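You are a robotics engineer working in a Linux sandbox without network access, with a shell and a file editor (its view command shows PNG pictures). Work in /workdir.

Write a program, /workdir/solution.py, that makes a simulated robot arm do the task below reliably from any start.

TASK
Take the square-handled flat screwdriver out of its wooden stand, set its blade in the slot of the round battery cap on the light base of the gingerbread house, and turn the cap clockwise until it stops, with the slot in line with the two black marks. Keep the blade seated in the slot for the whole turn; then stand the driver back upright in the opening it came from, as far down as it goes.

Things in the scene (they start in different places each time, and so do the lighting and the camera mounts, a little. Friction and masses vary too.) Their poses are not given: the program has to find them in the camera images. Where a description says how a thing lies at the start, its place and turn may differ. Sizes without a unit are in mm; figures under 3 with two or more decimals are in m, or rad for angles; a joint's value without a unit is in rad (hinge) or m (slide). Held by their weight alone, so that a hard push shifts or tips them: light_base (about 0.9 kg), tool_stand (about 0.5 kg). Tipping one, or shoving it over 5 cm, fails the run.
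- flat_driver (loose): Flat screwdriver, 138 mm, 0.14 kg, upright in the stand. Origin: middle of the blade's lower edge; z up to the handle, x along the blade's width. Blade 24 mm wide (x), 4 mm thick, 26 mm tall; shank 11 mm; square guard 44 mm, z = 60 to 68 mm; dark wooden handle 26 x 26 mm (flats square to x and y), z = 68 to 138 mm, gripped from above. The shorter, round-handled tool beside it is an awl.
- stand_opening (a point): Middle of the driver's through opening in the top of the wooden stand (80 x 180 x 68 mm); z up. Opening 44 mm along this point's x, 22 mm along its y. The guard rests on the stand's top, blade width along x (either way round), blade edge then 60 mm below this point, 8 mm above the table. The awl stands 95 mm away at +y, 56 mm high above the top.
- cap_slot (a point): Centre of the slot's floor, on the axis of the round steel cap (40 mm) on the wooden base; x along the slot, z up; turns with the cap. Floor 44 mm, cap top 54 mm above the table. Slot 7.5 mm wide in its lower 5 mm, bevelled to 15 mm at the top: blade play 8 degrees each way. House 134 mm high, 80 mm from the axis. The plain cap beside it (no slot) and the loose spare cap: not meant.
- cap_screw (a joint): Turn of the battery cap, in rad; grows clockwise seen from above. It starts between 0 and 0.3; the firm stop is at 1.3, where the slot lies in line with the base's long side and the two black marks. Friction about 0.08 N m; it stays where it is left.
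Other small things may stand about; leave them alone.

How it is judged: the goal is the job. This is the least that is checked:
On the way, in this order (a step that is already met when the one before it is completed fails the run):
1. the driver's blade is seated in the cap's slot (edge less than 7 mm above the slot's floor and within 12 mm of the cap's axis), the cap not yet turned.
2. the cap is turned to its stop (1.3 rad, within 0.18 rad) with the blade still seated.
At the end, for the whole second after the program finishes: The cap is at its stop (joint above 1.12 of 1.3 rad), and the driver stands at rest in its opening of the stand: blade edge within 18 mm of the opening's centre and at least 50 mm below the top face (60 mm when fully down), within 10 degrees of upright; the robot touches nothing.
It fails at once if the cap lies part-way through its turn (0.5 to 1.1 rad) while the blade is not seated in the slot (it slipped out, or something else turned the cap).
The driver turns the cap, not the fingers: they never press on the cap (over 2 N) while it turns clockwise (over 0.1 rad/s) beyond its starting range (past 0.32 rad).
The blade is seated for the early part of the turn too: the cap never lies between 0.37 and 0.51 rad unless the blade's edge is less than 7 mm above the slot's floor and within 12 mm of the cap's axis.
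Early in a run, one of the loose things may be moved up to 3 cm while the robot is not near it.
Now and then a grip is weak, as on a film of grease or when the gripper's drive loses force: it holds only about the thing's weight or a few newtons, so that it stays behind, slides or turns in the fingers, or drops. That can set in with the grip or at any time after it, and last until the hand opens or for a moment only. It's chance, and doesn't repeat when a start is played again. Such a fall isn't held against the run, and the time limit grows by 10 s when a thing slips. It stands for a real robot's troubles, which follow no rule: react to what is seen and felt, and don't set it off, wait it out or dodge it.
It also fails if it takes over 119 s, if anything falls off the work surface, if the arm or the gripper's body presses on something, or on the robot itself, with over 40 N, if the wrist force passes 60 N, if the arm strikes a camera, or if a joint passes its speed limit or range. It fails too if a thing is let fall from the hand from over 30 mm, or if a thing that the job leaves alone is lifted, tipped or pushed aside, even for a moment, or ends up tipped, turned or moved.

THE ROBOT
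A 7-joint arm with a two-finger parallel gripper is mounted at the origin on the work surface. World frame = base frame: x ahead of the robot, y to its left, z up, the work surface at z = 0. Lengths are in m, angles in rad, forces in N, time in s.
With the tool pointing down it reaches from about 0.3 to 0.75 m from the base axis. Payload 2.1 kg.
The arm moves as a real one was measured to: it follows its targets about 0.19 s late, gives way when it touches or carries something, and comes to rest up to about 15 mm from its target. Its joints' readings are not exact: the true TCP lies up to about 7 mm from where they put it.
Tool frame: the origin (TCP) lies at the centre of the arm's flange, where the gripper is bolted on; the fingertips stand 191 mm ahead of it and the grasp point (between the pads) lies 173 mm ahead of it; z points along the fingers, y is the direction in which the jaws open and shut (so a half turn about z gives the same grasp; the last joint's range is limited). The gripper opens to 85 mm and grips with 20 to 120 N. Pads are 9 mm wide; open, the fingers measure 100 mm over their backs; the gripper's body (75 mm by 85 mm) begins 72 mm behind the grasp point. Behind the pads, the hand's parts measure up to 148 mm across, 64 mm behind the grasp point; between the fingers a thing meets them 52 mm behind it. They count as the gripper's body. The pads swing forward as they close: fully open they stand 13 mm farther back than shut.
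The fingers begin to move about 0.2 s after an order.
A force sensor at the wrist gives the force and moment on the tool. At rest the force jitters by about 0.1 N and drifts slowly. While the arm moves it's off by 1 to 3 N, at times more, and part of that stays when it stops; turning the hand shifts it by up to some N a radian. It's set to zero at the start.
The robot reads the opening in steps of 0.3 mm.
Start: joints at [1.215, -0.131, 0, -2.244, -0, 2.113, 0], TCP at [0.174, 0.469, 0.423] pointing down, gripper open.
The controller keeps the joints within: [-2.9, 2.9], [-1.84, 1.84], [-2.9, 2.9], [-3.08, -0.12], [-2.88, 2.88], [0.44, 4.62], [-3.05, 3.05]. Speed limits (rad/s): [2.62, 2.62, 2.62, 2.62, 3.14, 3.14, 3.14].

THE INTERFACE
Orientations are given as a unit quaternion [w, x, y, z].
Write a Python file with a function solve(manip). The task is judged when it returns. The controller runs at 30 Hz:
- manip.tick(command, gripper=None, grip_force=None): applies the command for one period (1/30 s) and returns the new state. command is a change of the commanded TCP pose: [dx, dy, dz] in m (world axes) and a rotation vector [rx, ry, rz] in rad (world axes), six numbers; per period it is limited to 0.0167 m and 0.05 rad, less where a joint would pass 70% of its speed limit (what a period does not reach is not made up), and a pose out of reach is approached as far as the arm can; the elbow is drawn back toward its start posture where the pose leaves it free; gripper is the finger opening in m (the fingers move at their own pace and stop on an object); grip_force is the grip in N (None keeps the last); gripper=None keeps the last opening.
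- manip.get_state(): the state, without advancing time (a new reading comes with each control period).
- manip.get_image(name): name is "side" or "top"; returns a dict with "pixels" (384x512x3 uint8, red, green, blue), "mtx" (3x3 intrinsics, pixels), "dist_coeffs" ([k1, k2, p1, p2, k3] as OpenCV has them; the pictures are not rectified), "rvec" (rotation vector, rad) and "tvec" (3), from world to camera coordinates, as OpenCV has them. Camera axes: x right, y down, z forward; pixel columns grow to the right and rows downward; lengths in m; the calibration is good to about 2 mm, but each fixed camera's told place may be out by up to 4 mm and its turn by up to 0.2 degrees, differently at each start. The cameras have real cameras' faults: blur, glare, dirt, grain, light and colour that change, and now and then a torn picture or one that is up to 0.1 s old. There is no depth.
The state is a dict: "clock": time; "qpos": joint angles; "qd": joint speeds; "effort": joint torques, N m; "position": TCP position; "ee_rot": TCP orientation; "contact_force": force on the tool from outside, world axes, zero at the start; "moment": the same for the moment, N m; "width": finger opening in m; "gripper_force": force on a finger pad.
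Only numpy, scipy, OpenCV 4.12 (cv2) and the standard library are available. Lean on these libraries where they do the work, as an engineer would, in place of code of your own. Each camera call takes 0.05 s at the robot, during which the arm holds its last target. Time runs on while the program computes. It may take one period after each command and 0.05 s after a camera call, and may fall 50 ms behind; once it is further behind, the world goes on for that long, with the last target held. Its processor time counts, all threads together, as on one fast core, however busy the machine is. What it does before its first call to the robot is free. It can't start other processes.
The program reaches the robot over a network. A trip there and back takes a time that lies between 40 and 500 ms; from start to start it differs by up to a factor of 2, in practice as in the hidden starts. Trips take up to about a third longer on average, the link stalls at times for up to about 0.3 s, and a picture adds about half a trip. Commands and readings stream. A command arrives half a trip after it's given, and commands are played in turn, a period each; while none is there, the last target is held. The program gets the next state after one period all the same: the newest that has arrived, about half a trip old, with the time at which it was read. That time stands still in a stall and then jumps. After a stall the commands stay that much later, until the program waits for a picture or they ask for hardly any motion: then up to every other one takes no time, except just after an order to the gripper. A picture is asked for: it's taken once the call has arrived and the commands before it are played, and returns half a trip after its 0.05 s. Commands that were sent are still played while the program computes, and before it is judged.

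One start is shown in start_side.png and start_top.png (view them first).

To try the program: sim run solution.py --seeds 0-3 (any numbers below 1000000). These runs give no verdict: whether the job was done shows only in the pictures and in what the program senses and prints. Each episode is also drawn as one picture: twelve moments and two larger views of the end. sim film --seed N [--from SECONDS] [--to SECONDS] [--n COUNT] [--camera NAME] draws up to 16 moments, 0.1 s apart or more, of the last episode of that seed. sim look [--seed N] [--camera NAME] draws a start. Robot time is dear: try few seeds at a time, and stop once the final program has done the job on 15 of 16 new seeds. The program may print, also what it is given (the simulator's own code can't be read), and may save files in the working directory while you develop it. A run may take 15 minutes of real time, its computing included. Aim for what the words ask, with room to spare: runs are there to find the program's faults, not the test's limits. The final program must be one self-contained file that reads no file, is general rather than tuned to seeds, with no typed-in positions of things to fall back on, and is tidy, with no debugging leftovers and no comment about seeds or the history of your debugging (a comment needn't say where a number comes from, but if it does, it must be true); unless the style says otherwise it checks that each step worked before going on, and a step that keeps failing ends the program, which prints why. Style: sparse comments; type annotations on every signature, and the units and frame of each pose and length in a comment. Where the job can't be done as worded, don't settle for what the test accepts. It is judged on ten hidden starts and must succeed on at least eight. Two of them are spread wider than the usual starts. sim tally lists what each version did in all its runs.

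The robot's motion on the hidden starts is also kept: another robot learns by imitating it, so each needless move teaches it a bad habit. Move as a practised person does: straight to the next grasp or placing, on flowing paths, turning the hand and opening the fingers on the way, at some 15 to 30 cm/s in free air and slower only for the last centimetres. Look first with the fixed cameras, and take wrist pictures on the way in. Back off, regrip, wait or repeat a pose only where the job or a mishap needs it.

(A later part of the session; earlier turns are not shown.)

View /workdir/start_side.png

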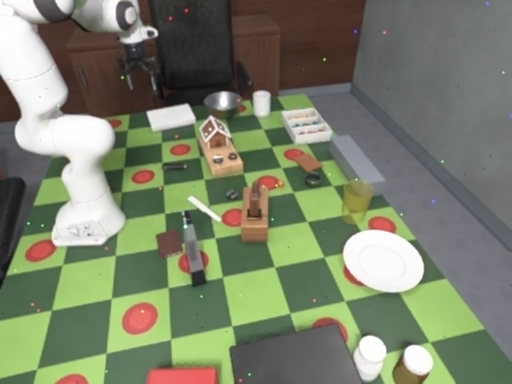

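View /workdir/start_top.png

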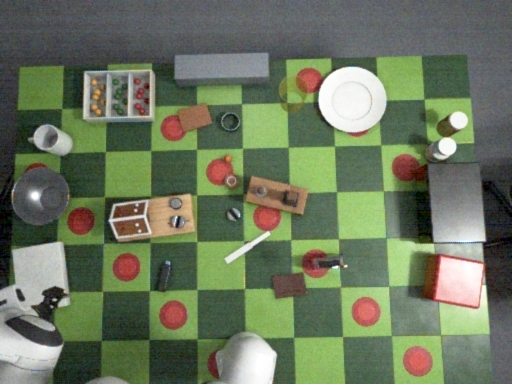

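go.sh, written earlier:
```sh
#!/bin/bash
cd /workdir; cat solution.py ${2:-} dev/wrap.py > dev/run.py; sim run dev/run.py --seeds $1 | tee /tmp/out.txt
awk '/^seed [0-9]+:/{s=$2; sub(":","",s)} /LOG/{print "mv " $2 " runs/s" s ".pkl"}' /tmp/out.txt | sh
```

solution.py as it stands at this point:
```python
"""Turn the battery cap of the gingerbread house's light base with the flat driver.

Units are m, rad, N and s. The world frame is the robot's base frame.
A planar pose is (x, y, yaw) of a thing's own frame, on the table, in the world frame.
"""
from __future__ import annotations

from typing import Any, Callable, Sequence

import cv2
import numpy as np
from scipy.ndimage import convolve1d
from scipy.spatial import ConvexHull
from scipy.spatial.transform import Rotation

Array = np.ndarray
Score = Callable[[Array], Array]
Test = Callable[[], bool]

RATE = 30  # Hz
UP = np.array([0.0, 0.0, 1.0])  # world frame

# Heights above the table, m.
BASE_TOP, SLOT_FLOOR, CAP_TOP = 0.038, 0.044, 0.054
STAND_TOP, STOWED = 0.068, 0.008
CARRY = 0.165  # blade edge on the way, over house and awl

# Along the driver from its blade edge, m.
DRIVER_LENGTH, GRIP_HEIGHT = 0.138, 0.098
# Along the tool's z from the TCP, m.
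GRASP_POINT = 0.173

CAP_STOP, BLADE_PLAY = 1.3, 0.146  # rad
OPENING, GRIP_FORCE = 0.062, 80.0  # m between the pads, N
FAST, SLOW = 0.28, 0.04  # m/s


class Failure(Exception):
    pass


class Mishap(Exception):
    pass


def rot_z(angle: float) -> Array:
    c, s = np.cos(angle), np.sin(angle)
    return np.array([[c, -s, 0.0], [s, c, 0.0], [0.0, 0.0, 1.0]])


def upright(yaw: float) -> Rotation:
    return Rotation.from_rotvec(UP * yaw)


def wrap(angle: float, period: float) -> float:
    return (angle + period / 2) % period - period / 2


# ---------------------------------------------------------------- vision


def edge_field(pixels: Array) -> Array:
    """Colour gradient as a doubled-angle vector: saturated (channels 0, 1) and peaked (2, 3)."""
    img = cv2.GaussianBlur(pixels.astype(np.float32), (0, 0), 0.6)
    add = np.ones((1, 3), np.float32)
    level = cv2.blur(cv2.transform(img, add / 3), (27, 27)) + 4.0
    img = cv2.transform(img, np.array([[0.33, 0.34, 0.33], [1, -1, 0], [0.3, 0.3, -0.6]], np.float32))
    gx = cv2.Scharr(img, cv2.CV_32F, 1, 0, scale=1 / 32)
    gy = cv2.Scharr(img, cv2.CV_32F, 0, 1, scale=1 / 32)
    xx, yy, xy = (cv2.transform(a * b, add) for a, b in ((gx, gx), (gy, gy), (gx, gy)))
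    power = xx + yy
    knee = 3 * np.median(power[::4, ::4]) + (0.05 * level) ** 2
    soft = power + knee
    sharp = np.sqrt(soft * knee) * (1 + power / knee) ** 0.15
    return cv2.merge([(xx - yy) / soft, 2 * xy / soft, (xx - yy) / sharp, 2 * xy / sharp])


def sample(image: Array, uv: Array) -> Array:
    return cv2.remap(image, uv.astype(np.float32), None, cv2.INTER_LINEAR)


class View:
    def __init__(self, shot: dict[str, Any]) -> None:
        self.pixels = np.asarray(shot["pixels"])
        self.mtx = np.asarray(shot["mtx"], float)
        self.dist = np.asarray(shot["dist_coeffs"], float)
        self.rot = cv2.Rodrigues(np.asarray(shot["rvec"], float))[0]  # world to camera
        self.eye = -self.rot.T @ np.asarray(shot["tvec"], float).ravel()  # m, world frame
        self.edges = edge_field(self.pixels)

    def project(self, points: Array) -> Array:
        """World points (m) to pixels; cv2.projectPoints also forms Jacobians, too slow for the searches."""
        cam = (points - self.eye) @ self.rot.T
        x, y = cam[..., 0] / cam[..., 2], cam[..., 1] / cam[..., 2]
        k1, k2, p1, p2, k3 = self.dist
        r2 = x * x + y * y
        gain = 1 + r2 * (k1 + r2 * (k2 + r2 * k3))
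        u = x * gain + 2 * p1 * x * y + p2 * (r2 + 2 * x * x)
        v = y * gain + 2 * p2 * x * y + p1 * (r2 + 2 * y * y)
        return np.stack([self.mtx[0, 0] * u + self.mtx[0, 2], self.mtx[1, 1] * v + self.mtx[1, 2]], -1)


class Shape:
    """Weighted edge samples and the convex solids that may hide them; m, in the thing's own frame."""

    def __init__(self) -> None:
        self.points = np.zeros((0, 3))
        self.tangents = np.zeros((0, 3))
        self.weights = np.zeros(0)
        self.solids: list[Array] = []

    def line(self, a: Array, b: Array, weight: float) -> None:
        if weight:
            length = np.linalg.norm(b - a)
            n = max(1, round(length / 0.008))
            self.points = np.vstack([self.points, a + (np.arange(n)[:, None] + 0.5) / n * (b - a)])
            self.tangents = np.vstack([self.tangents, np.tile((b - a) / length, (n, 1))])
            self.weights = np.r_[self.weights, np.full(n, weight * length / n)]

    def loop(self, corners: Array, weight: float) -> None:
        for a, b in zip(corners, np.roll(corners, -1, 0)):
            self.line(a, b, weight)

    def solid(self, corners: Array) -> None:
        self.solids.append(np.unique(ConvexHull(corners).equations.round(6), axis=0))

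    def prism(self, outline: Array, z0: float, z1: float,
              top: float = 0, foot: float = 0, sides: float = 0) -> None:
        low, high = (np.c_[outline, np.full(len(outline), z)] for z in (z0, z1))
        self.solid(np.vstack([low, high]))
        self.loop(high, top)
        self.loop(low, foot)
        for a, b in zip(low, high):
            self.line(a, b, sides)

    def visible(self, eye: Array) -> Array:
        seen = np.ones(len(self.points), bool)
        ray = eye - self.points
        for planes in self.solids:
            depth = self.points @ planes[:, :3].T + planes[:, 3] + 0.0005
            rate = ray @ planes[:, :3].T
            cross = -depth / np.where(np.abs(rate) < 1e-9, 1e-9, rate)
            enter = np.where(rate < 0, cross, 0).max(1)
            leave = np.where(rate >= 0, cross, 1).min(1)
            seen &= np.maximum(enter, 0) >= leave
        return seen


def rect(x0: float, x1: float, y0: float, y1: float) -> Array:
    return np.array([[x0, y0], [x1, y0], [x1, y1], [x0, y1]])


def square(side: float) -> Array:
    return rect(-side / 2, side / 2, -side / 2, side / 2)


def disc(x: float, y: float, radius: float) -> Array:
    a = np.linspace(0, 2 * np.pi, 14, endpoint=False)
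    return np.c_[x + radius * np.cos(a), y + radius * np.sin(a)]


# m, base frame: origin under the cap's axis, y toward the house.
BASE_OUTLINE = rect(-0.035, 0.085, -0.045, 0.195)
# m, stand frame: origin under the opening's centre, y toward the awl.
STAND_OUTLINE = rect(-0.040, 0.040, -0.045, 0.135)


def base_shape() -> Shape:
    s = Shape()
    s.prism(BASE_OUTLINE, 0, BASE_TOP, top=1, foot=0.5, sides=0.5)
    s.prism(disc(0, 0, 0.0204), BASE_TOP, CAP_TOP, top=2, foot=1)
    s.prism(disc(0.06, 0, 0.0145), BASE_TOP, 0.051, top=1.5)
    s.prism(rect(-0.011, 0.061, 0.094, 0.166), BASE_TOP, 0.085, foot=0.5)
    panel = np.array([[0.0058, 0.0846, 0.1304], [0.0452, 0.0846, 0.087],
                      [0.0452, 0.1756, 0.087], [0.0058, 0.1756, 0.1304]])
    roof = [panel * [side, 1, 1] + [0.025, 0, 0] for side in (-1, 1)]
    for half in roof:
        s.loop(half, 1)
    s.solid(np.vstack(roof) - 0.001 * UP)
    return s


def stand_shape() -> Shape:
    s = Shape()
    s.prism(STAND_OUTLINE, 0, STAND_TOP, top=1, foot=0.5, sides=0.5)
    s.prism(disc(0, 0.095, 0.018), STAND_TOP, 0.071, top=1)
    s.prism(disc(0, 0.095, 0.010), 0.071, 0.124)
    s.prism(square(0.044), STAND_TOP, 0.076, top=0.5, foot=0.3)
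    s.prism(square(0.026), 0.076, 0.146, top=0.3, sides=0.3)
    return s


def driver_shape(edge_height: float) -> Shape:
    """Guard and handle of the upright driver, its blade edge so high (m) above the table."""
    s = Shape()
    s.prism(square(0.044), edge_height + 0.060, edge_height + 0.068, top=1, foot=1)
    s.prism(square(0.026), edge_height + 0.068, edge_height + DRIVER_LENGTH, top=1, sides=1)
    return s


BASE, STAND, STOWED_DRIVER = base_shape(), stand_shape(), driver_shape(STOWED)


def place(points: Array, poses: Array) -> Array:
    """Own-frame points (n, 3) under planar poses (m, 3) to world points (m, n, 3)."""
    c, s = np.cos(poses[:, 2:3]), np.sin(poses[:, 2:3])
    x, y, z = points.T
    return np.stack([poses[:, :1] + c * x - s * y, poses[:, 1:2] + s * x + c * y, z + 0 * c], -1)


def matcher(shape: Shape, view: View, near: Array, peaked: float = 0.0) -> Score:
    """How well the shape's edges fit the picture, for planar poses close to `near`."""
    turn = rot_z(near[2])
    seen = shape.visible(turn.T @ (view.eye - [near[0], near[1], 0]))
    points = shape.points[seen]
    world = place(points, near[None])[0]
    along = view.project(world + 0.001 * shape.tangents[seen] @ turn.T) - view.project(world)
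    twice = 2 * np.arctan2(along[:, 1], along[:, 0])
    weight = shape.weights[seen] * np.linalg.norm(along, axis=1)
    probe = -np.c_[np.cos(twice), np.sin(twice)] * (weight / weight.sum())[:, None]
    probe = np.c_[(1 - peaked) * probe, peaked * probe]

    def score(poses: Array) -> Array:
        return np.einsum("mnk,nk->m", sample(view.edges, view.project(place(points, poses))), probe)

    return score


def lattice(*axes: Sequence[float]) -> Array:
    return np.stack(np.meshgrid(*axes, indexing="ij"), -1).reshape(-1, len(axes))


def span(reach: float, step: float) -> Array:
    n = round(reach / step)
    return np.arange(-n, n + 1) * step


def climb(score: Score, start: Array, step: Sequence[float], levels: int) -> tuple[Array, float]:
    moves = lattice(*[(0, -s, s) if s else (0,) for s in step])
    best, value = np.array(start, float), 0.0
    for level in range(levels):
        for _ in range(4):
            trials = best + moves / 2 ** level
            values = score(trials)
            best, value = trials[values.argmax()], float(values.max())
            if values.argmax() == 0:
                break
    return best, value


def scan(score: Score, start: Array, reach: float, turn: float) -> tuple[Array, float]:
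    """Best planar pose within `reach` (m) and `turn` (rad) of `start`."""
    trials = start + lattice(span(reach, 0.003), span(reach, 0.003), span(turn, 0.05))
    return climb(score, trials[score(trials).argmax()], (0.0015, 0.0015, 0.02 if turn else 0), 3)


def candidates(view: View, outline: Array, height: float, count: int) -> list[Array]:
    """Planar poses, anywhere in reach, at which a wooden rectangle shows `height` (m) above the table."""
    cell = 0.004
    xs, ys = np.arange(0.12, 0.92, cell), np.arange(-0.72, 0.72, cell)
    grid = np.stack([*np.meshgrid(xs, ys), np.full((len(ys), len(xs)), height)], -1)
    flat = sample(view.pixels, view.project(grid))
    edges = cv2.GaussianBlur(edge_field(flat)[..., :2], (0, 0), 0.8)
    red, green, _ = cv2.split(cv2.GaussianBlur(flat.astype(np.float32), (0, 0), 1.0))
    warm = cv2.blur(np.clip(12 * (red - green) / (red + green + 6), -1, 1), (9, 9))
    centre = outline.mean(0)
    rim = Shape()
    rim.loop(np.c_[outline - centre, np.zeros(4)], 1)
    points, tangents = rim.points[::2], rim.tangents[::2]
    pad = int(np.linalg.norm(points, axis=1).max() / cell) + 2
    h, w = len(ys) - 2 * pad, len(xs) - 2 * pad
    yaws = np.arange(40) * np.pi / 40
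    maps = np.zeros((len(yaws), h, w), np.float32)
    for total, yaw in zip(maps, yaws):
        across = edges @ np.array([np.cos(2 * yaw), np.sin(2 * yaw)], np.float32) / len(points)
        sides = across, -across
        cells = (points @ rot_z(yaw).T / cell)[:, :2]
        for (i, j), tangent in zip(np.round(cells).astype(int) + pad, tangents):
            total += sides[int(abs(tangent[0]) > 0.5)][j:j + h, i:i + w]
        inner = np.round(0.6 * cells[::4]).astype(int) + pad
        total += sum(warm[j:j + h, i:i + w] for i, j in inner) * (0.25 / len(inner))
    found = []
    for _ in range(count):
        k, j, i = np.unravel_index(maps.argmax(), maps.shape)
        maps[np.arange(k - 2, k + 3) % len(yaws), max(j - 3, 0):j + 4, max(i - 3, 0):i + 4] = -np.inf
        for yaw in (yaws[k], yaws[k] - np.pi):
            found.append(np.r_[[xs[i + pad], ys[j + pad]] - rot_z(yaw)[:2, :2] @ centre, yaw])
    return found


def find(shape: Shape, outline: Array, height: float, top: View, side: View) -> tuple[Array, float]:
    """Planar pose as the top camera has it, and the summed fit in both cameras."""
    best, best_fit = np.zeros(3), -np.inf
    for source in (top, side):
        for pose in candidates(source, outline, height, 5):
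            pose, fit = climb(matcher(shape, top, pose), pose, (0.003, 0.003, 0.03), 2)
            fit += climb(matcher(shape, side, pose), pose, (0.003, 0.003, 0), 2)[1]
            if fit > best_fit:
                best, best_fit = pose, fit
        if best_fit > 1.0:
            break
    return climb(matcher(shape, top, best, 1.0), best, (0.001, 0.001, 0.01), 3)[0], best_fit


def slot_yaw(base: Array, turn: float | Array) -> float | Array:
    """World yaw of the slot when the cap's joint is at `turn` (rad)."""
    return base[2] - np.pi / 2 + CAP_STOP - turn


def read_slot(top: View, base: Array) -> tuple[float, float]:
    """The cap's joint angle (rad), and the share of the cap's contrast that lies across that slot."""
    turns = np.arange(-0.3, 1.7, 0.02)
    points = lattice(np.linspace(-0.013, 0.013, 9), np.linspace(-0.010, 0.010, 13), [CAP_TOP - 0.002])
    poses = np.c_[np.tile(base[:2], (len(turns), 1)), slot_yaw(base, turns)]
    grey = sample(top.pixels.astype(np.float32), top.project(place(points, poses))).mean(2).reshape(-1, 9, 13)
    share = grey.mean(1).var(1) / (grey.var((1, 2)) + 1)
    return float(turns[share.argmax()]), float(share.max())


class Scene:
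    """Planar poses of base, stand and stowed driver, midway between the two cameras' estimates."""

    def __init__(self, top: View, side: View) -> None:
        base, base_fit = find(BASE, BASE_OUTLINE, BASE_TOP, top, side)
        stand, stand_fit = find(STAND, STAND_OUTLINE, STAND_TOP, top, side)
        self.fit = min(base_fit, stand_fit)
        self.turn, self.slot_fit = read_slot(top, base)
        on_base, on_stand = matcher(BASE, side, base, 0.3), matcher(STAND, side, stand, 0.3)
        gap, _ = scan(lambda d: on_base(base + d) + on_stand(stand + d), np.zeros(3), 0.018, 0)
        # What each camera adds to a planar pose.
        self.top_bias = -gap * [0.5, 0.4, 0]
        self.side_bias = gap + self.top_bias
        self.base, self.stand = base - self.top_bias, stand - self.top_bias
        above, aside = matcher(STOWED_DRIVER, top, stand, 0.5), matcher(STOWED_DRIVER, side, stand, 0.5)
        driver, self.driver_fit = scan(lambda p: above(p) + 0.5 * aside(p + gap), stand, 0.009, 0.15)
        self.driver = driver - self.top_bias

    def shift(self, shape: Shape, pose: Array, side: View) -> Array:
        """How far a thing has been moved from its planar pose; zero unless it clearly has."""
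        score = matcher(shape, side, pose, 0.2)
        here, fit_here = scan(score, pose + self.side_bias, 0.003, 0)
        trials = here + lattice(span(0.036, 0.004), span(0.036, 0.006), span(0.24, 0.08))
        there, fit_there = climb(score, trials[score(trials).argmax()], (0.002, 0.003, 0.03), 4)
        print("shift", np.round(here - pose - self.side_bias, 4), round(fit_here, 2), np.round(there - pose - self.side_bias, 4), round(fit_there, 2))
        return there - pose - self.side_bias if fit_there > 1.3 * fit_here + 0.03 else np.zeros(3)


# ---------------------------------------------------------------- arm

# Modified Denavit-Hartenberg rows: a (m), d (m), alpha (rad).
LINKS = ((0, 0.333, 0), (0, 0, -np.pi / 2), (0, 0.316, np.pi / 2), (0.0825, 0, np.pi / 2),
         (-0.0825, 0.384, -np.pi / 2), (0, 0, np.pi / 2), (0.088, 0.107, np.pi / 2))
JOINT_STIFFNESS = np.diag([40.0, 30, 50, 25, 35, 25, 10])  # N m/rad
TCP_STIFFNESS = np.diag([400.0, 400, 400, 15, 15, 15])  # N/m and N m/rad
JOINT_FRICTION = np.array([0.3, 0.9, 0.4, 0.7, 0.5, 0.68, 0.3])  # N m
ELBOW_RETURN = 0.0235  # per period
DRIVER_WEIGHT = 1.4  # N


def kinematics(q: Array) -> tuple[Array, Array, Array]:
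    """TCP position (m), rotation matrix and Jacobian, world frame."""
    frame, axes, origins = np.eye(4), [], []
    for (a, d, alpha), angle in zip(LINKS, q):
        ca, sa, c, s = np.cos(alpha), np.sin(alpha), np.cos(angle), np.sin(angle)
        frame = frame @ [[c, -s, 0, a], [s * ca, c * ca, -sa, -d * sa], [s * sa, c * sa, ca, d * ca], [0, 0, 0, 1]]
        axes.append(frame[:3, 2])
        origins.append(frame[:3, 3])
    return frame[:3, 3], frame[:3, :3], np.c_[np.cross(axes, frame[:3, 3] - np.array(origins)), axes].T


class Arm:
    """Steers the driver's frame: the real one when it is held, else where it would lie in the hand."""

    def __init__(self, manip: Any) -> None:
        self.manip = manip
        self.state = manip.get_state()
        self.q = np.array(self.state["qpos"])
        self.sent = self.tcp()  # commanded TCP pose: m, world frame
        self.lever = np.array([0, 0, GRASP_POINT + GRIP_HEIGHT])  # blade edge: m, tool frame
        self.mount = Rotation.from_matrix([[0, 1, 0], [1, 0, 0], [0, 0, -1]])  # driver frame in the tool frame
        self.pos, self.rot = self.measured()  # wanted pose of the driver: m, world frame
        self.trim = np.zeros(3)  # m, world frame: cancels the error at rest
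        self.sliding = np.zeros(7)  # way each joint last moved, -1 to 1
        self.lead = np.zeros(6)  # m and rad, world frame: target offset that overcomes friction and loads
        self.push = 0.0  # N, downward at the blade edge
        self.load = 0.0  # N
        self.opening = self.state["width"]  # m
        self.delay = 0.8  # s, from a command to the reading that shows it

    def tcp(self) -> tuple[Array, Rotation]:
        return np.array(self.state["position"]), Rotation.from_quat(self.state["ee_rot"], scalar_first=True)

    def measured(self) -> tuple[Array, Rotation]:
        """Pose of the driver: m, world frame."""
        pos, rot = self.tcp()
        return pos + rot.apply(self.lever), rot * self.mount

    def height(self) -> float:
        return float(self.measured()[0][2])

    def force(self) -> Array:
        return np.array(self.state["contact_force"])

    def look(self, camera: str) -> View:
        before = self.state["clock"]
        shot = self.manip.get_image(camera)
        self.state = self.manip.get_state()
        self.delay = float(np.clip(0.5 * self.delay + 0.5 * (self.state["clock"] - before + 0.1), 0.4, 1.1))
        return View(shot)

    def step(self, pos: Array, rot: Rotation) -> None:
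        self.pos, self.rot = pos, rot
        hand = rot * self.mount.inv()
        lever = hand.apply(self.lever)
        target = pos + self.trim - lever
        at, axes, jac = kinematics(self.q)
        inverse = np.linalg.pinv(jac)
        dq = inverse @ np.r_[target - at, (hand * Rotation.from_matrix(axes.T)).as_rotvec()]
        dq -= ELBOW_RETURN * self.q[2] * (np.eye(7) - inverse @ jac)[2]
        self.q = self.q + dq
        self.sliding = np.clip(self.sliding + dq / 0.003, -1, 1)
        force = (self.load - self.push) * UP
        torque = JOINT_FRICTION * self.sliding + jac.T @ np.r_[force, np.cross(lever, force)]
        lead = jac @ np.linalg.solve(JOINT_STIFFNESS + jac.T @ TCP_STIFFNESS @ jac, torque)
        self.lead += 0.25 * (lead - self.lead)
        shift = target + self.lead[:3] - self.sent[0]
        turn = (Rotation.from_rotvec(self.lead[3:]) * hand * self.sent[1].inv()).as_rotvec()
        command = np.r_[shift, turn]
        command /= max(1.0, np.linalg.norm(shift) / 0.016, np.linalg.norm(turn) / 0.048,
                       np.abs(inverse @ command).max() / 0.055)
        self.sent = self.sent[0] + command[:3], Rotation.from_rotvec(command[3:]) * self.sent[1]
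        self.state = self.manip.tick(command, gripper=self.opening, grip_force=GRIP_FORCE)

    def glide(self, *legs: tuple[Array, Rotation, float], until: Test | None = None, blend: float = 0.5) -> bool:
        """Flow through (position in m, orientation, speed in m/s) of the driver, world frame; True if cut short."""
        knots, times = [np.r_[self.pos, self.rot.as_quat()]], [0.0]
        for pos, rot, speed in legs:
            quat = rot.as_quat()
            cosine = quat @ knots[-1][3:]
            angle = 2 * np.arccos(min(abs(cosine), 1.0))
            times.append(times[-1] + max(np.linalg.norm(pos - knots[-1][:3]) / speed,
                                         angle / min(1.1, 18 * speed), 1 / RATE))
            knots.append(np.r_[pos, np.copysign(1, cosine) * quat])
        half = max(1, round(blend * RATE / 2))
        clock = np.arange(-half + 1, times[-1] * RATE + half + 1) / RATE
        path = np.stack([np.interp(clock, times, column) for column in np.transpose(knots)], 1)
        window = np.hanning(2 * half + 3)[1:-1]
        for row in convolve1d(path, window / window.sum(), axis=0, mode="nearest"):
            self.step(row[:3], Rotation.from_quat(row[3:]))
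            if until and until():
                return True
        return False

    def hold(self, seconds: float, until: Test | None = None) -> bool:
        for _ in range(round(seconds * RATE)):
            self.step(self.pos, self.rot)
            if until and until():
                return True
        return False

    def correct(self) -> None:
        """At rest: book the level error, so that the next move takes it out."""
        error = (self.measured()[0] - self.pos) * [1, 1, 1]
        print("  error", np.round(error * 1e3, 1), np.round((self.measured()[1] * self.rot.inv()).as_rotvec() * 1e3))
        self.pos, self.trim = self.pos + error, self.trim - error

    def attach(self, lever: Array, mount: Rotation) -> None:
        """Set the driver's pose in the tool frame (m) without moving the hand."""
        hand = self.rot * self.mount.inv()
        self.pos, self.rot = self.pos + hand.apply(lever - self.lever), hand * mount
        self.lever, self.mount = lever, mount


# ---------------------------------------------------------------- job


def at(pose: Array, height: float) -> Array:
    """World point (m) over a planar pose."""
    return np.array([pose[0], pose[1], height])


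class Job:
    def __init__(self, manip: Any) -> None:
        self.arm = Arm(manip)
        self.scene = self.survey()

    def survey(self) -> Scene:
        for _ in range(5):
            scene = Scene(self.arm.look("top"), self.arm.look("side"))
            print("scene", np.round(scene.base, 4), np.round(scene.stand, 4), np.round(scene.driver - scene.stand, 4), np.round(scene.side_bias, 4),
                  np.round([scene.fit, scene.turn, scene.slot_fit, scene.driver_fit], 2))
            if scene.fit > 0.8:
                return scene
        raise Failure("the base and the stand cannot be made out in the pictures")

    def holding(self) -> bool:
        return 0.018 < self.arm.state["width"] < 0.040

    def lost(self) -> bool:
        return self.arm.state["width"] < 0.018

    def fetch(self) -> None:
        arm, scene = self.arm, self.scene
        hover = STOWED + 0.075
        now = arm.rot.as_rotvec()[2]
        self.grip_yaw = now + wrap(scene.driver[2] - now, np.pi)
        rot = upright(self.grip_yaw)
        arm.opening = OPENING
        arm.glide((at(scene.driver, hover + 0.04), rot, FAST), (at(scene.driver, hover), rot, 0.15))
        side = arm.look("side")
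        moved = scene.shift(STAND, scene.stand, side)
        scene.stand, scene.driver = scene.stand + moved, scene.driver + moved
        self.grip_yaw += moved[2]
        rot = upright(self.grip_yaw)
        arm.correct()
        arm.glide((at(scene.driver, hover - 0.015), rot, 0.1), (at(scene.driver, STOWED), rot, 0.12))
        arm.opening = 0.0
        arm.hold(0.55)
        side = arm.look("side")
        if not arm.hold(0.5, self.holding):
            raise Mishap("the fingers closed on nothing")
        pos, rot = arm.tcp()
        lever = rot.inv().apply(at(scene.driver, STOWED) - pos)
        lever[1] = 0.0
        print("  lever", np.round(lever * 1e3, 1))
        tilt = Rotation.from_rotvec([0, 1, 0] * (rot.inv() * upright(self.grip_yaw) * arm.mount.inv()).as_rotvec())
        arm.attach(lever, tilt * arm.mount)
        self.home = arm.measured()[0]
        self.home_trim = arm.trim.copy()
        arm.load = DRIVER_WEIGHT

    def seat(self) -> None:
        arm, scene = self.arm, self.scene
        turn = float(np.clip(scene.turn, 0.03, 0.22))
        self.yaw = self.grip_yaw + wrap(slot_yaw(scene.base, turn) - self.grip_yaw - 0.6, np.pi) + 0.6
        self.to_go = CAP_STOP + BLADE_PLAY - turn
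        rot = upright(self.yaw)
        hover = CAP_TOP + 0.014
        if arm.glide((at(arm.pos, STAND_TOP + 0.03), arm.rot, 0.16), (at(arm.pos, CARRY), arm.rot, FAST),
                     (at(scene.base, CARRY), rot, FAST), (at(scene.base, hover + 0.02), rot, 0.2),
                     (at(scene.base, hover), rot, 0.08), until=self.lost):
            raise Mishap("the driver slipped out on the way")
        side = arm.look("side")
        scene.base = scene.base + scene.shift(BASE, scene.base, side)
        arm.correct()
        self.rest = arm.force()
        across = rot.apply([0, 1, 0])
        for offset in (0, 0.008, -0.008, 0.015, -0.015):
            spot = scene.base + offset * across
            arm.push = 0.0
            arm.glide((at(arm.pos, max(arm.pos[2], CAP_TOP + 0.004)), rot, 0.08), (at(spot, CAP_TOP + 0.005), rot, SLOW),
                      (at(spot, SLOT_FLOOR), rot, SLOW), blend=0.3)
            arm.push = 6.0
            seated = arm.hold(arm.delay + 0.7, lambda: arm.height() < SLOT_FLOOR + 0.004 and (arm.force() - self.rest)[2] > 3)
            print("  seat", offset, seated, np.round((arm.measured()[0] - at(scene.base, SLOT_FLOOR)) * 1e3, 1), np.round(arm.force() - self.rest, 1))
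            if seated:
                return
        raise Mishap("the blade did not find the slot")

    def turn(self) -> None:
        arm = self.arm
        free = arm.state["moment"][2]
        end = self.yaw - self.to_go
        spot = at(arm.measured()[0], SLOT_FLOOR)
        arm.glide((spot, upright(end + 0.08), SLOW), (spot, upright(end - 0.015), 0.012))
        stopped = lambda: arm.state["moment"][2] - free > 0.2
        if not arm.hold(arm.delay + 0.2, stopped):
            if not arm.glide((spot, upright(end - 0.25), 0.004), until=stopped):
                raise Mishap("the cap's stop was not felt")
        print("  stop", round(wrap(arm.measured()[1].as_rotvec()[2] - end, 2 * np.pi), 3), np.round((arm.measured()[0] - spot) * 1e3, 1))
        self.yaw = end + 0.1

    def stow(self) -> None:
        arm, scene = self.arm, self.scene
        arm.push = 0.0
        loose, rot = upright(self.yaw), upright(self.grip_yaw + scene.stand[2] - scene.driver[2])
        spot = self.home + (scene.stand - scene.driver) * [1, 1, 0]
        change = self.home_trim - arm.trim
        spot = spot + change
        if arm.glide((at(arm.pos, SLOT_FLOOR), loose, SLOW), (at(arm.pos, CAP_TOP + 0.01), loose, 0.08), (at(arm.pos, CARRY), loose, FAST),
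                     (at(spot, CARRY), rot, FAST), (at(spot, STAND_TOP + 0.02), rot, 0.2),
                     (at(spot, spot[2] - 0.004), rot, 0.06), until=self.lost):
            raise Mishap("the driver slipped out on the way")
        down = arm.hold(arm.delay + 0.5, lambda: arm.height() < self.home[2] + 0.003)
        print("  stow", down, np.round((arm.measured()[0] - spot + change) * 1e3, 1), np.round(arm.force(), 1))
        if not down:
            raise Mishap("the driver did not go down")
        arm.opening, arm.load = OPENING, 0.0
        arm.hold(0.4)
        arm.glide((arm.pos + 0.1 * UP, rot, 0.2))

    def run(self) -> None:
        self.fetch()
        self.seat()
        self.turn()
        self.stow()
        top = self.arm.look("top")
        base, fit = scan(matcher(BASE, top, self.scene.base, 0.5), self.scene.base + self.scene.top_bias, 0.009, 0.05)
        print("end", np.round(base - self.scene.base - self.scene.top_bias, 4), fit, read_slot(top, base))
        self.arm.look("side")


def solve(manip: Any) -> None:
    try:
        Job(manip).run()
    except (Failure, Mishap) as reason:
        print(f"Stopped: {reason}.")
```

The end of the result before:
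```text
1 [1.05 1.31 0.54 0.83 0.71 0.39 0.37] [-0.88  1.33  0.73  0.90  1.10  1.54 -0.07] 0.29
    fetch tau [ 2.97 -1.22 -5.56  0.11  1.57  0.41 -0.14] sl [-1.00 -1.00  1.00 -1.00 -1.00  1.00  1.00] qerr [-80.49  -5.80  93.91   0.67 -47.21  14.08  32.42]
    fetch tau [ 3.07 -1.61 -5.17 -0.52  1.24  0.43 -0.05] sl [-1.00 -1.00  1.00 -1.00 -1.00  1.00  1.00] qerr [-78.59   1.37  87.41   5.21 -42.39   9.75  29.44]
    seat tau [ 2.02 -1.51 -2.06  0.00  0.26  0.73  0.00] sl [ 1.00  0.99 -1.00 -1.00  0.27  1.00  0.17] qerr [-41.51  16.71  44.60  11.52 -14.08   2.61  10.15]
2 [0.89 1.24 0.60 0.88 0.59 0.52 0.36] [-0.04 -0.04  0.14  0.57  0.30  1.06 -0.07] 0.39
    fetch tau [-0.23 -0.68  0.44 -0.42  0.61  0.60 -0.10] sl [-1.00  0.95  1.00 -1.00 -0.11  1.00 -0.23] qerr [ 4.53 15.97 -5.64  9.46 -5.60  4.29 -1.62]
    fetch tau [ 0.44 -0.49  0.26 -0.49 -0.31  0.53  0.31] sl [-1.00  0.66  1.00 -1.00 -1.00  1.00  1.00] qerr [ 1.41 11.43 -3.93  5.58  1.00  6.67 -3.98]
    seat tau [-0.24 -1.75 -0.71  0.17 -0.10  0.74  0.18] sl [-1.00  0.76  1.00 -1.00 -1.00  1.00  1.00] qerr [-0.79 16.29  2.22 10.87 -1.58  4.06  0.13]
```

```bash
cd /workdir; python - <<'E'
s=open('solution.py').read()
def rep(a,b):
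    global s
    assert s.count(a)==1,a
    s=s.replace(a,b)
rep("from typing import Any, Callable, Sequence","from typing import Any, Callable, NamedTuple, Sequence")
rep("1.3, 0.146  # rad","1.3, 0.2  # rad")
rep("[0.3, 0.9, 0.4, 0.7, 0.5, 0.68, 0.3]","[0.7, 0.9, 0.45, 0.7, 0.5, 0.6, 0.3]")
a=s.index("def driver_shape");b=s.index("def place(")
s=s[:a]+'''def driver_shape(lift: float, blade: float) -> Shape:
    """The upright driver with its blade edge `lift` (m) above the origin; `blade` weighs the blade's edges."""
    s = Shape()
    s.prism(square(0.044), lift + 0.060, lift + 0.068, top=1, foot=1)
    s.prism(square(0.026), lift + 0.068, lift + DRIVER_LENGTH, top=1, sides=0.4 if blade else 1)
    s.loop(np.insert(rect(-0.012, 0.012, lift, lift + 0.026), 1, 0, axis=1), blade)
    return s


BASE, STAND, STOWED_DRIVER = base_shape(), stand_shape(), driver_shape(STOWED, 0)


'''+s[b:]
a=s.index("    def shift(");b=s.index("# ---------------------------------------------------------------- arm")
s=s[:a]+'''

def track(shape: Shape, view: View, expected: Array) -> tuple[Array, bool]:
    """Offset of a thing from its expected planar pose, and whether it has clearly been moved."""
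    score = matcher(shape, view, expected, 0.2)
    here, fit_here = scan(score, expected, 0.0, 0)
    there, fit_there = scan(score, expected, 0.036, 0)
    moved = fit_there > 1.15 * fit_here + 0.03 and fit_there > 0.4 and np.linalg.norm(there - expected) > 0.004
    print("  track", np.round((here - expected) * 1e3, 1), round(fit_here, 2), np.round((there - expected) * 1e3, 1), round(fit_there, 2), moved)
    return (there if moved else here) - expected, moved


'''+s[b:]
s=s.replace("top_bias\n\n\n\ndef track","top_bias\n\n\ndef track")
rep('''class Arm:
''','''class Leg(NamedTuple):
    pos: Array  # m, world frame
    rot: Rotation  # world frame
    speed: float = FAST  # m/s
    spin: float = 1.1  # rad/s


class Arm:
''')
rep("*legs: tuple[Array, Rotation, float]","*legs: Leg")
rep('"""Flow through (position in m, orientation, speed in m/s) of the driver, world frame; True if cut short."""','"""Flow through poses of the driver, rounding the corners; True if cut short by `until`."""')
rep("for pos, rot, speed in legs","for pos, rot, speed, spin in legs")
rep('''max(np.linalg.norm(pos - knots[-1][:3]) / speed,
                                         angle / min(1.1, 18 * speed), 1 / RATE))''','''max(np.linalg.norm(pos - knots[-1][:3]) / speed, angle / spin, 1 / RATE))''')
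a=s.index("    def fetch(");b=s.index("def solve(")
s=s[:a]+'''    def sighting(self, side: View, blade: float) -> tuple[Array, float]:
        """Level offset (m, world frame) of the held driver from where the joints put it, and the fit."""
        pos, rot = self.arm.measured()
        expected = np.r_[pos[:2], heading(rot)] + self.scene.side_bias
        seen, fit = scan(matcher(driver_shape(pos[2], blade), side, expected, 0.5), expected, 0.009, 0)
        print("  sight", np.round(rot.inv().apply(seen - expected) * 1e3, 1), round(fit, 2))
        return seen - expected, fit

    def fetch(self) -> None:
        arm, scene = self.arm, self.scene
        hover = STOWED + 0.075
        now = heading(arm.rot)
        self.grip_yaw = now + wrap(scene.driver[2] - now, np.pi)
        rot = upright(self.grip_yaw)
        arm.opening = OPENING
        arm.glide(Leg(at(scene.driver, hover + 0.04), rot), Leg(at(scene.driver, hover), rot, 0.12))
        offset, moved = track(STAND, arm.look("side"), scene.stand + scene.side_bias)
        if moved:
            scene.stand, scene.driver = scene.stand + offset, scene.driver + offset
        arm.correct()
        arm.glide(Leg(at(scene.driver, hover - 0.012), rot, 0.1), Leg(at(scene.driver, STOWED), rot, 0.12))
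        arm.opening = 0.0
        arm.hold(0.1)
        top = arm.look("top")
        side = arm.look("side")
        offset, moved = track(BASE, top, scene.base + scene.top_bias)
        if moved:
            scene.base = scene.base + offset
        print("  slot", read_slot(top, scene.base + scene.top_bias))
        if not arm.hold(0.5, self.holding):
            raise Mishap("the fingers closed on nothing")
        pos, hand = arm.tcp()
        lever = hand.inv().apply(at(scene.driver, STOWED) - pos) * [1, 0, 1]
        print("  lever", np.round(lever * 1e3, 1))
        tilt = Rotation.from_rotvec([0, 1, 0] * (hand.inv() * rot * arm.mount.inv()).as_rotvec())
        arm.attach(lever, tilt * arm.mount)
        arm.load = DRIVER_WEIGHT
        jaws = rot.apply([1, 0, 0])
        self.home = at(scene.stand, STOWED) - 0.8 * (self.sighting(side, 0)[0] @ jaws) * jaws
        self.home_trim = arm.trim.copy()

    def seat(self) -> None:
        arm, scene = self.arm, self.scene
        turn = float(np.clip(scene.turn, 0.03, 0.22))
        self.yaw = self.grip_yaw + wrap(slot_yaw(scene.base, turn) - self.grip_yaw - 0.3, np.pi) + 0.3
        self.to_go = CAP_STOP + BLADE_PLAY - turn
        rot = upright(self.yaw)
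        hover = CAP_TOP + 0.022
        if arm.glide(Leg(at(arm.pos, STAND_TOP + 0.03), arm.rot, 0.16), Leg(at(arm.pos, CARRY), arm.rot),
                     Leg(at(scene.base, CARRY), rot), Leg(at(scene.base, hover + 0.03), rot, 0.2),
                     Leg(at(scene.base, hover), rot, 0.08), until=self.lost):
            raise Mishap("the driver slipped out on the way")
        side = arm.look("side")
        offset, moved = track(BASE, side, scene.base + scene.side_bias)
        if moved:
            scene.base, offset = scene.base + offset, 0 * offset
        aim = scene.base - 0.7 * (self.sighting(side, 2)[0] - offset)
        arm.correct()
        rest = arm.force()
        across = rot.apply([0, 1, 0])
        for offset in (0, 0.008, -0.008, 0.015, -0.015):
            spot = aim + offset * across
            arm.push = 0.0
            arm.glide(Leg(at(arm.pos, max(arm.pos[2], CAP_TOP + 0.004)), rot, 0.08), Leg(at(spot, CAP_TOP + 0.008), rot, SLOW),
                      Leg(at(spot, SLOT_FLOOR), rot, SLOW), blend=0.3)
            arm.push = 8.0
            seated = arm.hold(arm.delay + 0.7, lambda: arm.height() < SLOT_FLOOR + 0.004 and (arm.force() - rest)[2] > 3)
            print("  seat", offset, seated, "vs aim", np.round(rot.inv().apply(arm.measured()[0] - at(aim, SLOT_FLOOR)) * 1e3, 1),
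                  "vs base", np.round(rot.inv().apply(arm.measured()[0] - at(scene.base, SLOT_FLOOR)) * 1e3, 1), np.round(arm.force() - rest, 1))
            if seated:
                return
        raise Mishap("the blade did not find the slot")

    def turn(self) -> None:
        arm = self.arm
        free = arm.state["moment"][2]
        end = self.yaw - self.to_go
        spot = at(arm.measured()[0], SLOT_FLOOR)
        running = []

        def stopped() -> bool:
            torque, left = arm.state["moment"][2] - free, wrap(heading(arm.measured()[1]) - end, 2 * np.pi)
            if 0.2 < left < 0.7:
                running.append(torque)
            return left < 0.12 and torque > np.median(running) + 0.06

        felt = arm.glide(Leg(spot, upright(end + 0.02), SLOW, 0.7), Leg(spot, upright(end - 0.2), SLOW, 0.05), until=stopped)
        print("  stop", felt, np.median(running).round(3), round(wrap(heading(arm.measured()[1]) - end, 2 * np.pi), 3), np.round((arm.measured()[0] - spot) * 1e3, 1))
        self.yaw = heading(arm.rot) + 0.18

    def stow(self) -> None:
        arm, scene = self.arm, self.scene
        arm.push = 0.0
        loose, rot = upright(self.yaw), upright(self.grip_yaw + scene.stand[2] - scene.driver[2])
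        change = self.home_trim - arm.trim
        spot = self.home + change
        if arm.glide(Leg(at(arm.pos, SLOT_FLOOR), loose, SLOW, 0.7), Leg(at(arm.pos, CAP_TOP + 0.01), loose, 0.08), Leg(at(arm.pos, CARRY), loose),
                     Leg(at(spot, CARRY), rot), Leg(at(spot, STAND_TOP + 0.02), rot, 0.2),
                     Leg(at(spot, spot[2] - 0.005), rot, 0.06), until=self.lost):
            raise Mishap("the driver slipped out on the way")
        down = arm.hold(arm.delay + 0.5, lambda: arm.height() < STOWED + 0.003)
        print("  stow", down, np.round((arm.measured()[0] - self.home) * 1e3, 1), np.round(arm.force(), 1))
        if not down:
            raise Mishap("the driver did not go down")
        arm.opening, arm.load = OPENING, 0.0
        arm.hold(0.3)
        arm.glide(Leg(arm.pos + 0.1 * UP, rot, 0.2))

    def run(self) -> None:
        self.fetch()
        self.seat()
        self.turn()
        self.stow()
        top = self.arm.look("top")
        base, fit = scan(matcher(BASE, top, self.scene.base, 0.5), self.scene.base + self.scene.top_bias, 0.012, 0.1)
        print("end", np.round(base - self.scene.base - self.scene.top_bias, 4), round(fit, 2), np.round(read_slot(top, base), 2))
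        side = self.arm.look("side")
        n = self.scene.stand + self.scene.side_bias
        d, fit = scan(matcher(STOWED_DRIVER, side, n), n, 0.012, 0)
        print("end driver", np.round((d - n) * 1e3, 1), round(fit, 2))


'''+s[b:]
rep('''def wrap(''','''def heading(rot: Rotation) -> float:
    x, y, _ = rot.apply([1.0, 0.0, 0.0])
    return float(np.arctan2(y, x))


def wrap(''')
open('solution.py','w').write(s)
E
dev/go.sh 3-6
```

```text
seed 3: ran (25.6 s, 0.12 s of it while the program computed)
  peaks (forces smoothed over 0.04 s; joint_speed as a share of its limit): {'wrist_N': 10.36, 'joint_speed': 0.41}
  printed:
    scene [0.5328 0.2179 0.0835] [ 0.4344 -0.2094 -0.3442] [-0.003  -0.0026  0.025 ] [-0.0002 -0.0014  0.    ] [1.26 0.18 0.99 1.41]
      track [0.4 1.1 0. ] 0.65 [0.4 1.1 0. ] 0.65 False
      error [ 0.6 -3.  -3.8] [-14.  13.   2.]
      track [  6.8 -10.5   0. ] 0.32 [21.  -8.3  0. ] 0.91 True
      slot (0.18000000000000044, 0.9882889986038208)
      lever [ 2.000e-01 -0.000e+00  2.711e+02]
      sight [-5.4  5.7 -0. ] 0.85
      track [ 0.7 -7.5  0. ] 0.54 [ 0.7 -7.5  0. ] 0.54 False
      sight [-0.1 -6.1  0. ] 0.4
      error [1.5 4.7 1. ] [4. 4. 1.]
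      seat 0 True vs aim [0.7 0.5 0.4] vs base [3.2 0.  0.4] [-1.   0.2 13.8]
      stop True 0.077 0.028 [-3.9  5.5  0.4]
      stow True [0.4 1.5 1.5] [-0.6  0.  -1.3]
    end [ 0.0004 -0.0007 -0.005 ] 1.39 [1.3  0.98]
    end driver [1.1 1.1 0. ] 0.51
    LOG runs/r544073.pkl
seed 4: ran (26.64 s, 0.12 s of it while the program computed)
  peaks (forces smoothed over 0.04 s; joint_speed as a share of its limit): {'wrist_N': 10.85, 'joint_speed': 0.23}
  printed:
    scene [ 0.4852 -0.3622 -0.4202] [ 0.5198  0.104  -0.3292] [ 0.0007  0.0008 -0.005 ] [ 0.0008 -0.0011  0.    ] [1.18 0.26 0.98 1.18]
      track [-2.2  0.   0. ] 0.54 [-2.2  0.   0. ] 0.54 False
      error [ 3.6 -3.  -3. ] [-12.   1.  -0.]
      track [-8.2  2.6  0. ] 0.28 [17.6 -8.6  0. ] 1.02 True
      slot (0.2400000000000005, 0.9852702021598816)
      lever [ -0.5   0.  270.7]
      sight [-8.5 -0.6  0. ] 0.53
      track [1.1 0.4 0. ] 0.6 [1.1 0.4 0. ] 0.6 False
      sight [-5.7  3.  -0. ] 0.62
      error [-1.5  1.9 -0.9] [0. 4. 5.]
      seat 0 True vs aim [-1.5  1.2  0.3] vs base [ 2.7 -0.1  0.3] [-0.6  0.4  8.6]
      stop True 0.09 0.04 [2.3 8.6 0.4]
      stow True [-2.4  4.3  1.5] [ 0.8 -0.1 -2. ]
    end [-0.0015 -0.0015 -0.035 ] 1.29 [1.32 0.99]
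    end driver [-3.   2.6  0. ] 0.42
    LOG runs/r508025.pkl
seed 5: ran (26.07 s, 0.12 s of it while the program computed)
  peaks (forces smoothed over 0.04 s; joint_speed as a share of its limit): {'wrist_N': 7.72, 'joint_speed': 0.49}
  printed:
    scene [ 0.5347  0.0859 -0.2181] [ 0.4611 -0.1951 -0.4562] [0.003  0.0004 0.    ] [ 0.     -0.0004  0.    ] [1.07 0.28 0.97 1.36]
      track [ 1.1 -2.6  0. ] 0.5 [ 1.1 -2.6  0. ] 0.5 False
      error [ 1.  -3.3 -4.2] [-14.  11.   2.]
      track [-6.4 10.5  0. ] 0.31 [-25.9  11.6   0. ] 1.02 True
      slot (0.30000000000000054, 0.9894342422485352)
      lever [ -0.6  -0.  271.2]
      sight [-3.9 -5.7  0. ] 0.89
      track [-1.1  1.9  0. ] 0.51 [-1.1  1.9  0. ] 0.51 False
      sight [ 0.9 -2.7  0. ] 0.48
      error [1.3 5.4 1.4] [6. 5. 0.]
      seat 0 True vs aim [0.3 1.7 0. ] vs base [-1.8  4.1  0. ] [-0.4  1.   9.1]
      stop True 0.094 -0.022 [ 4.5  1.7 -0. ]
      stow True [0.2 1.6 0.5] [ 0.1 -0.6 -1.3]
    end [-0.0015 -0.0004 -0.01  ] 1.5 [1.32 0.92]
    end driver [-1.5 -3.   0. ] 0.61
    LOG runs/r321603.pkl
seed 6: ran (28.04 s, 0.15 s of it while the program computed)
  peaks (forces smoothed over 0.04 s; joint_speed as a share of its limit): {'wrist_N': 10.93, 'joint_speed': 0.27}
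  printed:
    scene [ 0.5922 -0.213  -0.121 ] [ 0.6542  0.1561 -0.1671] [-0.0004 -0.0026 -0.045 ] [0.0015 0.0016 0.    ] [1.02 0.32 0.99 1.02]
      track [1.9 0.8 0. ] 0.64 [1.9 0.8 0. ] 0.64 False
      error [ 1.7 -1.3 -4.2] [-2.  1.  1.]
      track [-5.2  1.5  0. ] 0.22 [23.2 -3.   0. ] 0.86 True
      slot (0.30000000000000054, 0.9868792295455933)
      lever [ -1.7  -0.  271.6]
      sight [-1.9 -3.5 -0. ] 0.68
      track [-0.4 -0.4  0. ] 0.55 [-0.4 -0.4  0. ] 0.55 False
      sight [-5.2 -0.4 -0. ] 0.32
      error [ 0.6 -0.1  1.7] [-2.  2.  8.]
      seat 0 True vs aim [-1.9  0.6 -0.5] vs base [ 1.6  0.6 -0.5] [-1.3  0.2  9.8]
      stop True 0.116 0.021 [-0.4  4.9 -0.4]
      stow True [0.4 0.4 2.4] [-0.6  0.6 -1.8]
    end [ 0.      0.0008 -0.01  ] 1.26 [1.32 0.98]
    end driver [ 0.4 -1.5  0. ] 0.53
    LOG runs/r55278.pkl
seed 3 drawn, picture: /workdir/pics/film_19_3.png
seed 4 drawn, picture: /workdir/pics/film_19_4.png
seed 5 drawn, picture: /workdir/pics/film_19_5.png
seed 6 drawn, picture: /workdir/pics/film_19_6.png
4 run
```

```bash
cd /workdir; cat > dev/crops.py <<'E'
import pickle,sys;sys.path.insert(0,'.')
from solution import *
cols=[]
for seed in sys.argv[1:]:
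    log,shots=pickle.load(open(f'runs/s{seed}.pkl','rb'))
    V=[View(i) for c,i,s,k in shots];sc=Scene(V[0],V[1]);ims=[]
    S=[(s,v) for (c,i,s,k),v in zip(shots,V) if c=='side' and s['tag'] in('fetch','seat') and s['width']<.03][:2]
    for s,v in S:
        R=Rotation.from_quat(s['ee_rot'],scalar_first=True);p=s['position']+R.apply(s['lever']);D=R*Rotation.from_quat(s['mount'])
        im=cv2.resize(v.pixels[...,::-1],None,fx=6,fy=6,interpolation=cv2.INTER_CUBIC);raw=im.copy()
        sh=driver_shape(p[2],2*(s['tag']=='seat'));n=np.r_[p[:2],heading(D)]+sc.side_bias;q,f=scan(matcher(sh,v,n,.5),n,.009,0)
        pts=sh.points[sh.visible(rot_z(-n[2])@(v.eye-at(n,0)))]
        for x in v.project(place(pts,q[None])[0]):cv2.circle(im,tuple(((x+.5)*6-.5).round().astype(int)),1,(0,0,255),-1)
        u=v.project(at(n,p[2]+.06)).astype(int)*6
        ims.append(np.hstack([(255*(j/max(np.percentile(j,99),1)).clip(0,1)**.7).astype(np.uint8) for j in [cv2.copyMakeBorder(j,300,300,300,300,0)[u[1]+300-200:u[1]+300+200,u[0]+300-110:u[0]+300+110] for j in(raw,im)]]))
    cols.append(np.vstack(ims))
cv2.imwrite('/tmp/a.png',np.hstack(cols))
E
python dev/crops.py 3 4 5 6
```

View /tmp/a.png

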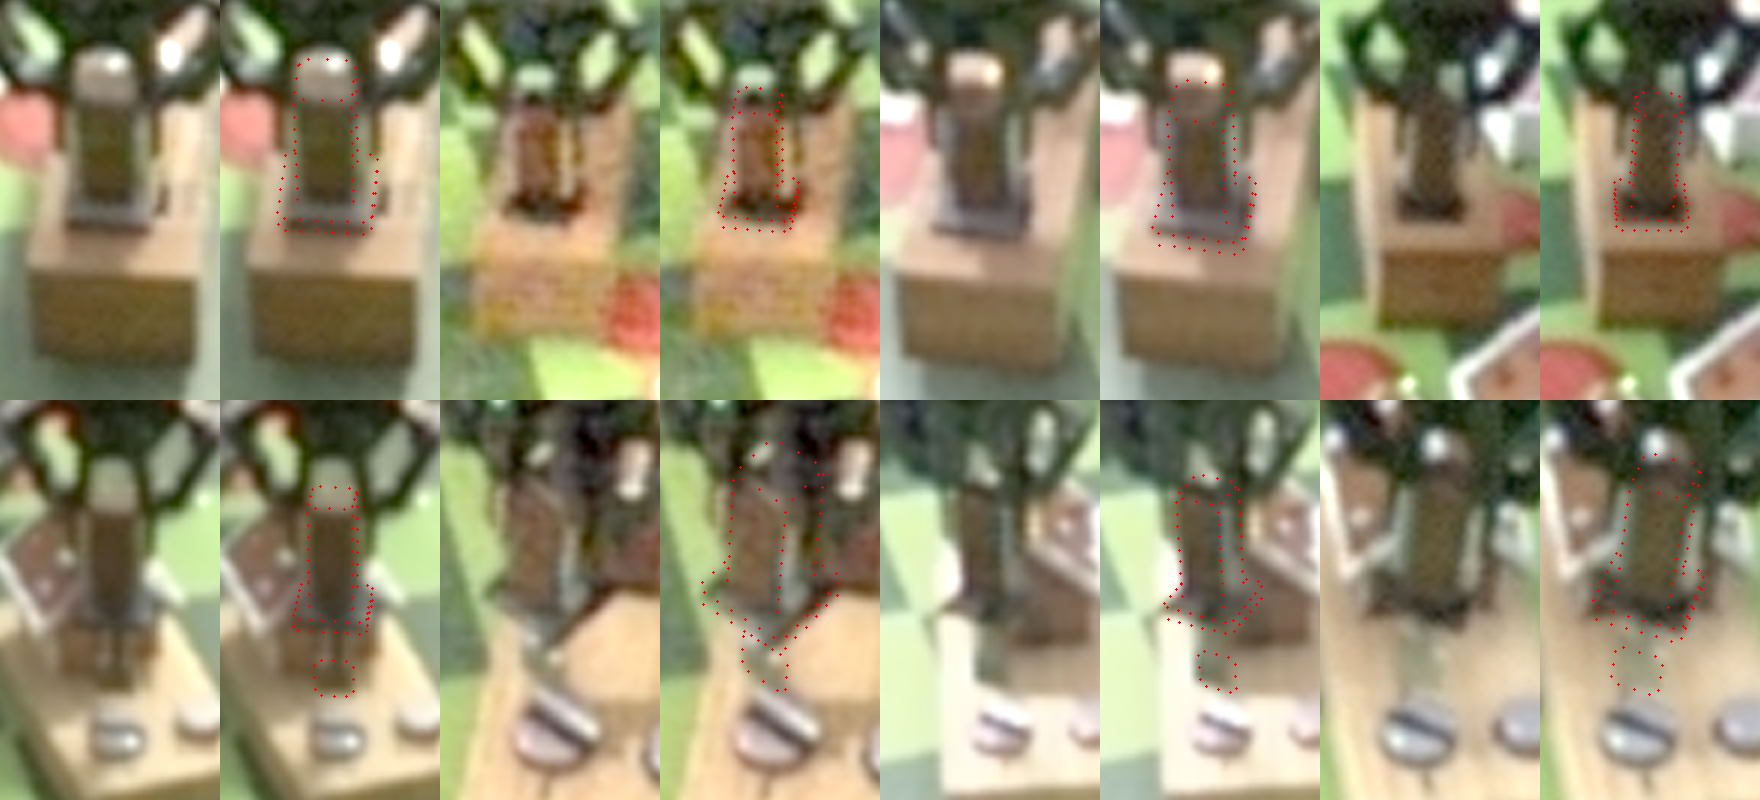

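```bash
cd /workdir; cat > dev/t6.py <<'E'
import sys,pickle,numpy as np,cv2
sys.path.insert(0,'.')
from solution import *
cv2.setNumThreads(1)
np.set_printoptions(precision=1,suppress=True,linewidth=200)
def drv(gt,gf,gs,ht,hs,lift=STOWED):
    s=Shape();s.prism(square(0.044), lift + 0.060, lift + 0.068, top=gt, foot=gf,sides=gs);s.prism(square(0.026), lift + 0.068, lift + .138, top=ht, sides=hs);return s
def front(a,b,c,d):
    s=Shape();s.prism(rect(-0.035, 0.085, -0.045, 0.195), 0, BASE_TOP, top=1, foot=a, sides=.5)
    k=s.points[:,1]<.05;s.points,s.tangents,s.weights=s.points[k],s.tangents[k],s.weights[k]
    s.prism(disc(0, 0, 0.0204), BASE_TOP, CAP_TOP, top=b, foot=c)
    s.prism(disc(0.06, 0, d), BASE_TOP, 0.051, top=b,foot=c);return s
def stand(gt,gf,foot):
    s = Shape()
    s.prism(STAND_OUTLINE, 0, STAND_TOP, top=1, foot=foot, sides=0.5)
    s.prism(disc(0, 0.095, 0.018), STAND_TOP, 0.071, top=1)
    s.prism(disc(0, 0.095, 0.010), 0.071, 0.124)
    s.prism(square(0.044), STAND_TOP, 0.076, top=gt, foot=gf)
    s.prism(square(0.026), 0.076, 0.146, top=0.3, sides=0.3);return s
VAR=[('base',BASE,0,p) for p in(0,.3,1)]+[(f'front{a}',front(*a),0,p) for a in((.5,2,1,.017),(1,1,1,.017),(1,.5,2,.018),(1,0,2,.018)) for p in(0,.3)]
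VAR+=[(f'stand{a}',stand(*a),1,p) for a in((.5,.3,.5),(0,.5,.5),(0,.5,1)) for p in(0,.3)]
VAR+=[(f'drv{a}',drv(*a),2,p) for a in((1,1,0,1,1),(0,1,1,0,.5),(.3,1,1,0,.5),(0,1,1,.5,.5)) for p in(0,.5)]
def one(s):
    d=pickle.load(open(f'data/l{s}.pkl','rb'));t,v=View(d['top'][0]),View(d['side'][0]);c=Scene(t,v);o=[]
    P=[c.base+c.top_bias,c.stand+c.top_bias];P.append(scan(matcher(STOWED_DRIVER,t,P[1],.5),P[1],.009,.15)[0])
    for n,sh,k,pk in VAR:
        q,f=scan(matcher(sh,v,P[k],pk),P[k],.012,0);o.append((q-P[k])[:2]*1e3)
    return o
from multiprocessing import Pool
o=np.array(Pool(4).map(one,range(120)))
for i,v in enumerate(VAR):print(v[0],v[3],'x',o[:,i,0].mean().round(1),o[:,i,0].std().round(1),'y',np.percentile(o[:,i,1],[1,5,16,50,84,95,99]),o[:,i,1].std().round(1))
E
OMP_NUM_THREADS=1 python dev/t6.py
```

```text
base 0 x -0.0 0.7 y [-7.1 -3.4 -1.9 -0.8  0.4  1.5  2.6] 1.8
base 0.3 x 0.0 0.6 y [-5.2 -2.6 -1.5 -0.8  0.4  2.2  2.6] 1.7
base 1 x 0.1 0.6 y [-3.3 -2.6 -1.1 -0.6  0.7  2.2  2.9] 1.3
front(0.5, 2, 1, 0.017) 0 x 0.1 0.9 y [-8.9 -4.2 -1.5 -0.8  0.4  2.3  3. ] 2.0
front(0.5, 2, 1, 0.017) 0.3 x 0.2 0.7 y [-6.2 -2.3 -1.1 -0.7  0.4  2.3  2.9] 1.6
front(1, 1, 1, 0.017) 0 x 0.3 0.7 y [-3.2 -1.9 -1.1  0.   1.5  2.6  4.1] 1.5
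front(1, 1, 1, 0.017) 0.3 x 0.3 0.6 y [-2.2 -1.5 -1.1  0.   1.1  2.6  4. ] 1.4
front(1, 0.5, 2, 0.018) 0 x 0.2 0.8 y [-2.6 -1.9 -1.1  0.4  2.3  3.4  4.4] 1.7
front(1, 0.5, 2, 0.018) 0.3 x 0.2 0.7 y [-1.9 -1.5 -0.8  0.4  2.3  3.4  4.1] 1.5
front(1, 0, 2, 0.018) 0 x 0.2 0.9 y [-3.  -1.9 -1.1  0.8  3.   3.8  5.4] 1.9
front(1, 0, 2, 0.018) 0.3 x 0.2 0.8 y [-2.3 -1.5 -1.1  0.7  2.6  3.8  4.4] 1.6
stand(0.5, 0.3, 0.5) 0 x -0.2 1.0 y [-4.7 -3.4 -2.6 -1.5 -0.4  0.8  7.4] 1.9
stand(0.5, 0.3, 0.5) 0.3 x -0.1 0.9 y [-4.1 -3.4 -2.3 -1.5 -0.4  0.8  5.8] 1.6
stand(0, 0.5, 0.5) 0 x -0.0 1.0 y [-4.  -2.6 -2.2 -1.1  0.4  2.3  9.4] 2.2
stand(0, 0.5, 0.5) 0.3 x 0.0 0.9 y [-3.3 -2.6 -1.9 -0.8  0.   2.3  9.1] 2.1
stand(0, 0.5, 1) 0 x 0.1 0.9 y [-3.  -2.3 -1.5 -0.8  0.4  2.6  8.8] 2.0
stand(0, 0.5, 1) 0.3 x 0.1 0.8 y [-2.9 -2.3 -1.5 -0.8  0.4  2.3  7.8] 1.8
drv(1, 1, 0, 1, 1) 0 x -0.3 1.4 y [-6.7 -5.3 -4.5 -3.4 -1.9 -0.4  2.1] 1.6
drv(1, 1, 0, 1, 1) 0.5 x -0.3 1.3 y [-7.  -5.3 -4.1 -3.  -1.5  0.4  2.6] 1.7
drv(0, 1, 1, 0, 0.5) 0 x 0.6 1.4 y [-4.4 -3.8 -2.3 -0.4  3.   4.5  8.4] 2.6
drv(0, 1, 1, 0, 0.5) 0.5 x 0.7 1.4 y [-4.1 -3.4 -1.9  0.   3.   4.2  8.5] 2.6
drv(0.3, 1, 1, 0, 0.5) 0 x 0.1 1.4 y [-5.2 -4.1 -3.  -1.5  0.   1.1  2.9] 1.7
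drv(0.3, 1, 1, 0, 0.5) 0.5 x 0.3 1.4 y [-4.5 -4.1 -2.6 -1.1  0.8  2.3  7.9] 2.2
drv(0, 1, 1, 0.5, 0.5) 0 x 0.3 1.4 y [-4.5 -4.1 -2.6 -1.1  0.8  3.   3.7] 2.1
drv(0, 1, 1, 0.5, 0.5) 0.5 x 0.4 1.4 y [-4.5 -3.8 -2.6 -0.6  1.5  3.4  5.3] 2.2
```

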